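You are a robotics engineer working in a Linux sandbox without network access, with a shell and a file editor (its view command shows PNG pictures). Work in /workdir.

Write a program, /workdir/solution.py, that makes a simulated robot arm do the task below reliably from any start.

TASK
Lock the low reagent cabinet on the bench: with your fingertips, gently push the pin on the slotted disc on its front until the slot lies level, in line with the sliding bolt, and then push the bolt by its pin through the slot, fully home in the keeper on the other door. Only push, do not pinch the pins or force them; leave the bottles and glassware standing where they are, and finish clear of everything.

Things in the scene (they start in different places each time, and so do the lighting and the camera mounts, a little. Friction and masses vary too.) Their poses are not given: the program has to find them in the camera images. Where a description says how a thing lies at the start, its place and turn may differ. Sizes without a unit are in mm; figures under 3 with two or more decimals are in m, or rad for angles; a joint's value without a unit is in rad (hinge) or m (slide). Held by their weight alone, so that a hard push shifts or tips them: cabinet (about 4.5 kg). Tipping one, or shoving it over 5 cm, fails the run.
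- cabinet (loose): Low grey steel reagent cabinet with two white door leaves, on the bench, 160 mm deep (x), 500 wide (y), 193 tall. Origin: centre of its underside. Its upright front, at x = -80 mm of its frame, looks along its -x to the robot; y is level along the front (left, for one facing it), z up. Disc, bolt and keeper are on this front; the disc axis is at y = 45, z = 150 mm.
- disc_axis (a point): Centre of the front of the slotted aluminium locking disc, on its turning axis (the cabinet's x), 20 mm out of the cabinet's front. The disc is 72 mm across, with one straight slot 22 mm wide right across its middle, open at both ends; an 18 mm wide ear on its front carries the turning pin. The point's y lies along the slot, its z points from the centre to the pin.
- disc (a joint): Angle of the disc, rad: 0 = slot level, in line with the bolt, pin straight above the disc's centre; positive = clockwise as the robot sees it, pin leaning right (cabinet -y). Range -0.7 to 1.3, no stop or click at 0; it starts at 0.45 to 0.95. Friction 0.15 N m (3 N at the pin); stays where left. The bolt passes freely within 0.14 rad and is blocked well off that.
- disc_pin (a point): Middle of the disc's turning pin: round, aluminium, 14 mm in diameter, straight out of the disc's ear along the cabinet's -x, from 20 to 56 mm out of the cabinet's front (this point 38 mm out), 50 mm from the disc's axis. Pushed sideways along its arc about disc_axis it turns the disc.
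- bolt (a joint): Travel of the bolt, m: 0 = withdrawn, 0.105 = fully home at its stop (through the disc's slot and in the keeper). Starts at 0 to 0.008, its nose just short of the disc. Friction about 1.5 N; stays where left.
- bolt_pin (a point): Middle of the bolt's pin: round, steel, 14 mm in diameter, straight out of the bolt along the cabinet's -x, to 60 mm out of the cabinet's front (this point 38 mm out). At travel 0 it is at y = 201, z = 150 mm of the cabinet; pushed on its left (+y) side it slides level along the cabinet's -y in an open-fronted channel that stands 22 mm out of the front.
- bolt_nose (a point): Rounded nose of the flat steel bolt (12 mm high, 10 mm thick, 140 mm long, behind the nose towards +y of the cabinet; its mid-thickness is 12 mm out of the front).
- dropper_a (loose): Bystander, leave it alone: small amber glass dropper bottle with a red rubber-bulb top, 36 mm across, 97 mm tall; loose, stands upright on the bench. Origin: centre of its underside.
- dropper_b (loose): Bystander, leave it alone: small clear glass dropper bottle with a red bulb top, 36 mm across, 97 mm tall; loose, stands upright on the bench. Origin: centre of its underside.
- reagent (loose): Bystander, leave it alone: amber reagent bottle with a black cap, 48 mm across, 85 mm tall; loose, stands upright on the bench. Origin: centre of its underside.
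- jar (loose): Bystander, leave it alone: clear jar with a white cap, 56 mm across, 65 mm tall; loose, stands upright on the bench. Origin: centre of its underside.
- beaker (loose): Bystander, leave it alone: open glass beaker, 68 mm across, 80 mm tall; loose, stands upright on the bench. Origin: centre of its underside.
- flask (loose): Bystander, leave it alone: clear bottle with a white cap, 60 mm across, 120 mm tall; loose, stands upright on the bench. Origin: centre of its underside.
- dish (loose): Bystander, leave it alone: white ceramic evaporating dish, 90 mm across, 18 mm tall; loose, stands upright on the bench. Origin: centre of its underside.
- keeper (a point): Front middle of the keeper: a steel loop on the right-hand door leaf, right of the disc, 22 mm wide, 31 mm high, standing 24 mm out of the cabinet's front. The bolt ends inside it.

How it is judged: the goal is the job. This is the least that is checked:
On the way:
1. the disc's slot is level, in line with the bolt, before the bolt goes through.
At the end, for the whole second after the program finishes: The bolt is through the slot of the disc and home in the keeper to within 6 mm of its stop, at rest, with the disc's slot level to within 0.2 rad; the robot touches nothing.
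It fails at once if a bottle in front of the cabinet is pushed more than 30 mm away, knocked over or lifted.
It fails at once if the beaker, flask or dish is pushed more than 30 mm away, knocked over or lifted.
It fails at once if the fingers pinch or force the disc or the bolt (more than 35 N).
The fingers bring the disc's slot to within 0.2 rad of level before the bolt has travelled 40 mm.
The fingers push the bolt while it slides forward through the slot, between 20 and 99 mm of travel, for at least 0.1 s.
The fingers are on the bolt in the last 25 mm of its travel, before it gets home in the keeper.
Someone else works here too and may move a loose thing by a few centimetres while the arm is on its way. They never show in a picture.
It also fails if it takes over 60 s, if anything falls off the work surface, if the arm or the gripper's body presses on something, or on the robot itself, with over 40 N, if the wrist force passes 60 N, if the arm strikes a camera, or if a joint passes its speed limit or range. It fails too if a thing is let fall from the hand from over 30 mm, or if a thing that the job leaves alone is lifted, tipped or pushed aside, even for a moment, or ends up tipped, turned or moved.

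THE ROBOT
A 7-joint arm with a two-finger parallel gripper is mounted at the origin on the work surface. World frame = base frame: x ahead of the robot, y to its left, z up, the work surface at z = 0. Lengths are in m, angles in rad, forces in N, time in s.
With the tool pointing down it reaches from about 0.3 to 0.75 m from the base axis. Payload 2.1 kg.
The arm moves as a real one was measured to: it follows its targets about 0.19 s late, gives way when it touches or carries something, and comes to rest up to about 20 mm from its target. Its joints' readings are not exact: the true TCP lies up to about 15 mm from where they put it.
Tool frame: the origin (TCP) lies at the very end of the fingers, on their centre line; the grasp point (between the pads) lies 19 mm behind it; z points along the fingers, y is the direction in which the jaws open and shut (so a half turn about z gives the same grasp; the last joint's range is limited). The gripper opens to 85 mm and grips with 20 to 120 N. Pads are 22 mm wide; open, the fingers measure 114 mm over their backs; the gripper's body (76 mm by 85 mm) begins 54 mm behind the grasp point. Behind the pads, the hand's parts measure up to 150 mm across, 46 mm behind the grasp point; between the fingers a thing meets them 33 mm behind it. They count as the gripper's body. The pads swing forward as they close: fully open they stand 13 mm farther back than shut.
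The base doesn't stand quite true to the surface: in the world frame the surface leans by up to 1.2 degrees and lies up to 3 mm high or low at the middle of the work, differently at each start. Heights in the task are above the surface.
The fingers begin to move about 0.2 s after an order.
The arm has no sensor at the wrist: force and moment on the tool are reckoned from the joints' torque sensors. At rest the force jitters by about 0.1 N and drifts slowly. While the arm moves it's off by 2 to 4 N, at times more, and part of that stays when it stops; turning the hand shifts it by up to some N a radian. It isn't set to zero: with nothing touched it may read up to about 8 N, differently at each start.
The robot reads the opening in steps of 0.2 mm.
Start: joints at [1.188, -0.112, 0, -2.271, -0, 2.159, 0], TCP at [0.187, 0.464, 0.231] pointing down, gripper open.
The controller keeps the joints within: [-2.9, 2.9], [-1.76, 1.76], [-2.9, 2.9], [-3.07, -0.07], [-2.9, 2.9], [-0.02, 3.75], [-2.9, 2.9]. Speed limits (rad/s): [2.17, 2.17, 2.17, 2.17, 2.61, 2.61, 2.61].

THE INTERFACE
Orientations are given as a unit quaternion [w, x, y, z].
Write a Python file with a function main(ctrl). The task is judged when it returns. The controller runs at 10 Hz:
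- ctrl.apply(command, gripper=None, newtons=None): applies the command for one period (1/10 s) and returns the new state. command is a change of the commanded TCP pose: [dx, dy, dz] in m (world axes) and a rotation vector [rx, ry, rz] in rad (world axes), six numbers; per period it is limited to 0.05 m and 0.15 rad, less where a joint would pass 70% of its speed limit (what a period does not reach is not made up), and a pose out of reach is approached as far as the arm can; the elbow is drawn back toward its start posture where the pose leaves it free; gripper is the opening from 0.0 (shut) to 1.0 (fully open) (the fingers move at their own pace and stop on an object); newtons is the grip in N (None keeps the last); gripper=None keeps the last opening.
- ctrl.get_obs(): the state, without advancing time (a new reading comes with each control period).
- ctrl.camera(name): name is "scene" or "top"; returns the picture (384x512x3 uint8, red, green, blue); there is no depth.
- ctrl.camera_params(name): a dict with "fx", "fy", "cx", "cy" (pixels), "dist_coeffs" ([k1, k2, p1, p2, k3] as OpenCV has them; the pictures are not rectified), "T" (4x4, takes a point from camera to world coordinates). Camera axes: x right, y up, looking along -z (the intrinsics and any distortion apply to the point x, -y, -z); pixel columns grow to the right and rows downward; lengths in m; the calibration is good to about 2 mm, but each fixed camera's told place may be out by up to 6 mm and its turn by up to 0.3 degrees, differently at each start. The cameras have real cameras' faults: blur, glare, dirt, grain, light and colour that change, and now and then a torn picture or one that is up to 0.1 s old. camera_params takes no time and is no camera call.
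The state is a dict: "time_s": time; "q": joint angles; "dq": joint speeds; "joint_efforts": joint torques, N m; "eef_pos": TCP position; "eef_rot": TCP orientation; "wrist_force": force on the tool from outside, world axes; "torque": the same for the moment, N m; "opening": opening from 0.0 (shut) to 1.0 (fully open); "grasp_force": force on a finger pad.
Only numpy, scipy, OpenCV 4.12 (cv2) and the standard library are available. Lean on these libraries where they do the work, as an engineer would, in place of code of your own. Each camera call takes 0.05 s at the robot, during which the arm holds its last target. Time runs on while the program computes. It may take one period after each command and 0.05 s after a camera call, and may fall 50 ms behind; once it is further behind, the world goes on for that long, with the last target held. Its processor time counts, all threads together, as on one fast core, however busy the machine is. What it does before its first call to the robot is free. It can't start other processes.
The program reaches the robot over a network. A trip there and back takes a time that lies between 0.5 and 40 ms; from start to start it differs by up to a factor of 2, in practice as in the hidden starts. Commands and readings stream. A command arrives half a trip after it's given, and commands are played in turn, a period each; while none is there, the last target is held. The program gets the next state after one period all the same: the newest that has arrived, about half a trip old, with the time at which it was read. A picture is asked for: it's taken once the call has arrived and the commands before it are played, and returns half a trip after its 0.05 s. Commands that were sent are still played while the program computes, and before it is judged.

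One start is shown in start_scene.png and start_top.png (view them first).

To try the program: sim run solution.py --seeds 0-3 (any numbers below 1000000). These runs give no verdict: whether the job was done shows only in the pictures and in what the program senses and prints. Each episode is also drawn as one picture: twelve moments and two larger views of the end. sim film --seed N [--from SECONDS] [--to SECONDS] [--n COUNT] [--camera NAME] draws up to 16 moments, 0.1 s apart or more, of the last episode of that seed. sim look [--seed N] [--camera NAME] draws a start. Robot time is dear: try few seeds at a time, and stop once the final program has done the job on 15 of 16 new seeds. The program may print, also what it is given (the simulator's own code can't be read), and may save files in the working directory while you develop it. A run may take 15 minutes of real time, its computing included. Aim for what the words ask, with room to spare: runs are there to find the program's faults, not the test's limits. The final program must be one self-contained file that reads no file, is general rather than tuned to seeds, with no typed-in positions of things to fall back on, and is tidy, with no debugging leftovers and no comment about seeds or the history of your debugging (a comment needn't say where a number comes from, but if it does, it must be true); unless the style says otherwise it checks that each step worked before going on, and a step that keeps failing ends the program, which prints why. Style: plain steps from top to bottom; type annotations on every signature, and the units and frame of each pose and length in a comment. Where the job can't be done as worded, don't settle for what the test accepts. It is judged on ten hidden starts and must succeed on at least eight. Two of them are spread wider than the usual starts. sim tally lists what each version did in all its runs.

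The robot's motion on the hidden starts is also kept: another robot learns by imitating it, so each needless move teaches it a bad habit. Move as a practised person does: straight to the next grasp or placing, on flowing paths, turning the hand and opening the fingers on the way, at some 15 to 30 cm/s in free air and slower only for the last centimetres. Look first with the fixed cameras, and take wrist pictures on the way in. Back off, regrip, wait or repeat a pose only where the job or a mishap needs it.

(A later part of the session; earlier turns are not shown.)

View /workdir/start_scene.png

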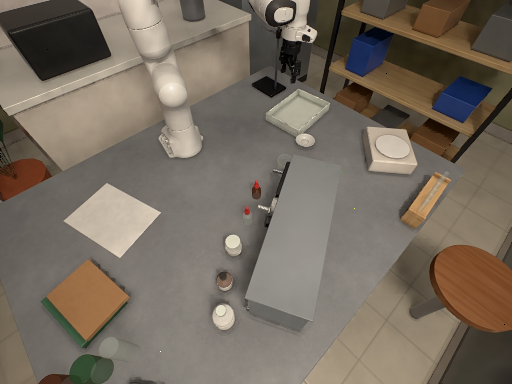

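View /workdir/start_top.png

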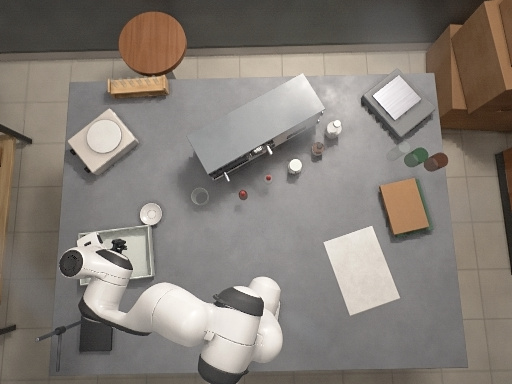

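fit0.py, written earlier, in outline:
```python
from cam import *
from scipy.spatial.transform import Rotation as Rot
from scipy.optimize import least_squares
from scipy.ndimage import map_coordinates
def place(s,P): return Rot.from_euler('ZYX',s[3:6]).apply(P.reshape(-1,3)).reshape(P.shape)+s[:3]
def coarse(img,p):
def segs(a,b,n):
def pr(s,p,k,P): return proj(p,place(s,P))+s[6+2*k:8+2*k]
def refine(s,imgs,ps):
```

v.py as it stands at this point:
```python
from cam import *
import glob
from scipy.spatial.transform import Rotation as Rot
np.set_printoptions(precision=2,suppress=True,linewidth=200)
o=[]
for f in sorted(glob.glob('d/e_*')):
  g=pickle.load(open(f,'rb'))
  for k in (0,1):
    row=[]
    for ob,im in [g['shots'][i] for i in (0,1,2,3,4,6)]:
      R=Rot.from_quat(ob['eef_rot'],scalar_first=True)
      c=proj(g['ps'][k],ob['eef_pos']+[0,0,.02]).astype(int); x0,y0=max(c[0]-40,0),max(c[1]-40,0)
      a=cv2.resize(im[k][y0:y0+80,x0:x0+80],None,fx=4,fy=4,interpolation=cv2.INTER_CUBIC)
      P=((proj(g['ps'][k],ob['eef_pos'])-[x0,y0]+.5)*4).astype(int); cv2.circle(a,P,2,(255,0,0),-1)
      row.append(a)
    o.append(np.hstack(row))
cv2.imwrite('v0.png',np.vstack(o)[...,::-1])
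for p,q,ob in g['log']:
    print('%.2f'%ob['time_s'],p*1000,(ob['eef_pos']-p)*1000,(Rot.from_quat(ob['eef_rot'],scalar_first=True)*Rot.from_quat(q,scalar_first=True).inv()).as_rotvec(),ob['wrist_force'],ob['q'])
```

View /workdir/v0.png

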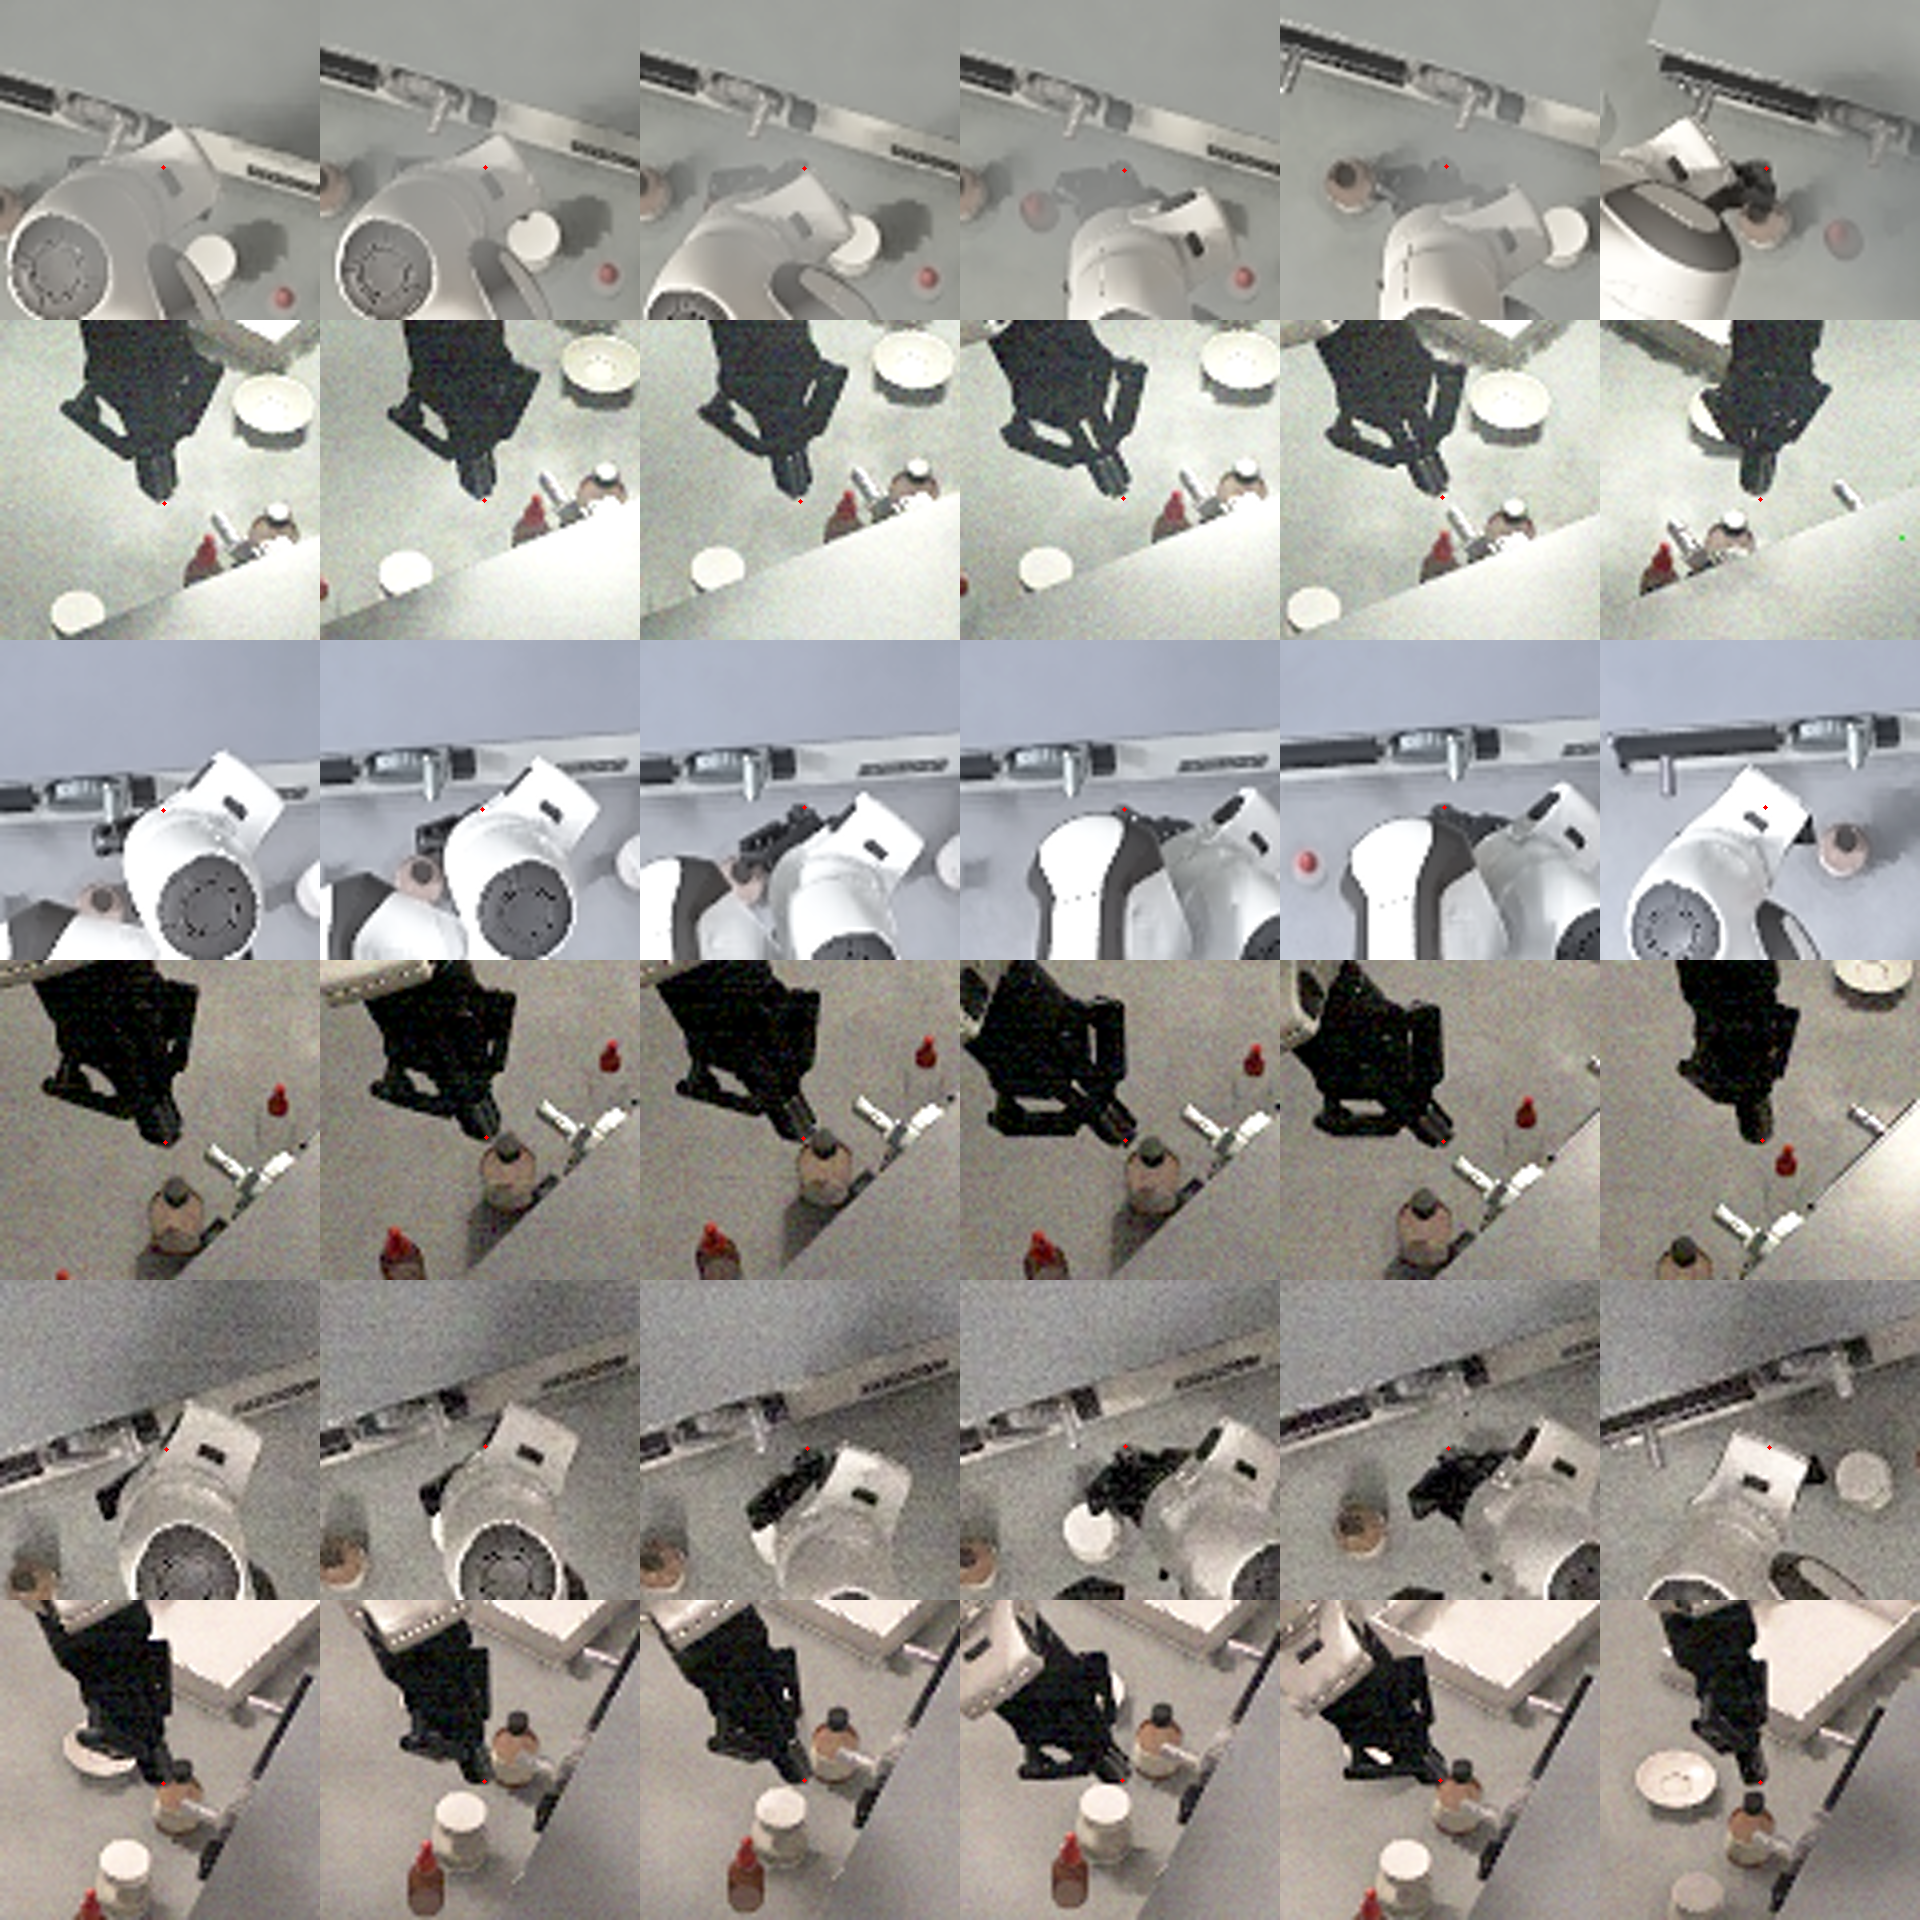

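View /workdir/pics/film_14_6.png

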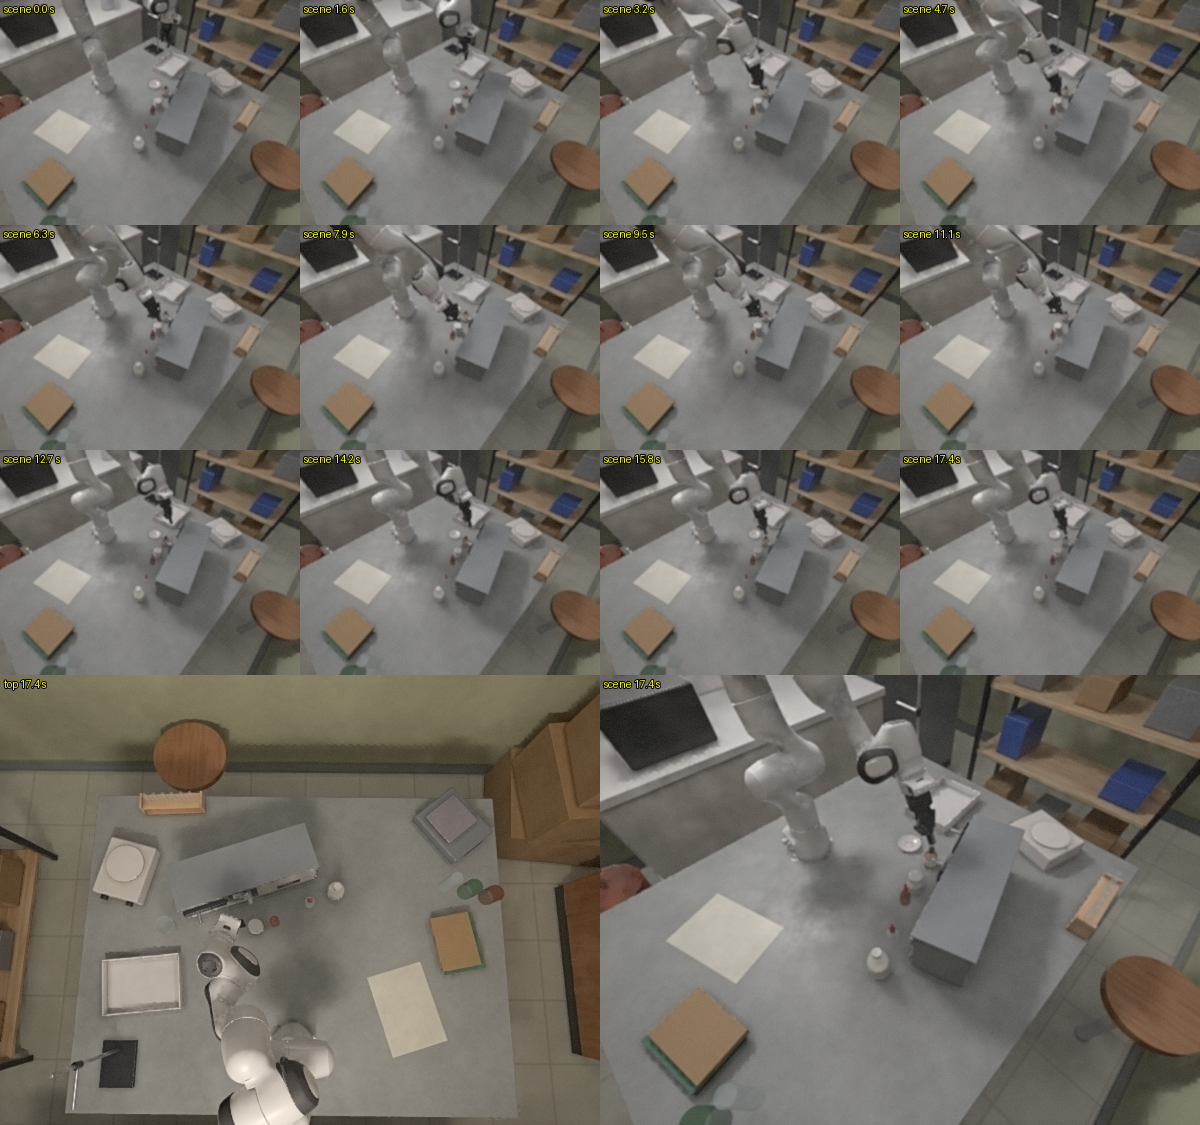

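```bash
cd /workdir; cat > v.py <<'E'
import fit0
from fit0 import *
C=np.array([[-.0845,.254,.193],[-.0845,-.254,.193],[.0845,-.254,.193],[.0845,.254,.193]])
fit0.S=np.concatenate([segs(C[i],C[(i+1)%4],n) for i,n in enumerate((8,3,8,3))])
SS=np.load('d/S.npy'); A=[[],[],[],[],[]]
for k in (0,1,2,3,4,5,7,10,11):
    g=pickle.load(open(f'd/g{k}.pkl','rb'))
    imgs=[np.mean(g[n],0).astype('f4') for n in ('top','scene')]; ps=[g['top_p'],g['scene_p']]
    s,res=refine(SS[k],imgs,ps)
    y=np.arange(.28,-.28,-.0004)
    def add(i,c,P): a=cv2.remap(imgs[c],pr(s,ps[c],c,np.stack(P,-1)).astype('f4'),None,cv2.INTER_CUBIC); A[i].append(a/a.mean()*120)
    Y,Z=np.meshgrid(y,np.arange(.25,-.05,-.001)); add(0,0,[Y*0-.08,Y,Z]); add(2,1,[Y*0+.08,Y,Z])
    Y,X=np.meshgrid(y,np.arange(-.05,-.17,-.0004)); add(1,0,[X,Y,Y*0+.165]);add(3,1,[X,Y,Y*0+.165])
    Y,Z=np.meshgrid(y,np.arange(.25,-.05,-.001)); add(4,1,[Y,Y*0-.25,Z])
o=np.vstack([np.mean(a,0)[:300] for a in A]).clip(0,255).astype('u1')
for r in range(5):
  for yy in range(-250,251,50): cv2.line(o,(int((280-yy)/.4),r*300),(int((280-yy)/.4),r*300+12),(255,0,0))
  for zz in range(0,300,50): cv2.line(o,(0,r*300+zz),(20,r*300+zz),(255,0,0))
cv2.imwrite('v0.png',o[...,::-1])
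E
python3 v.py
```

View /workdir/v0.png

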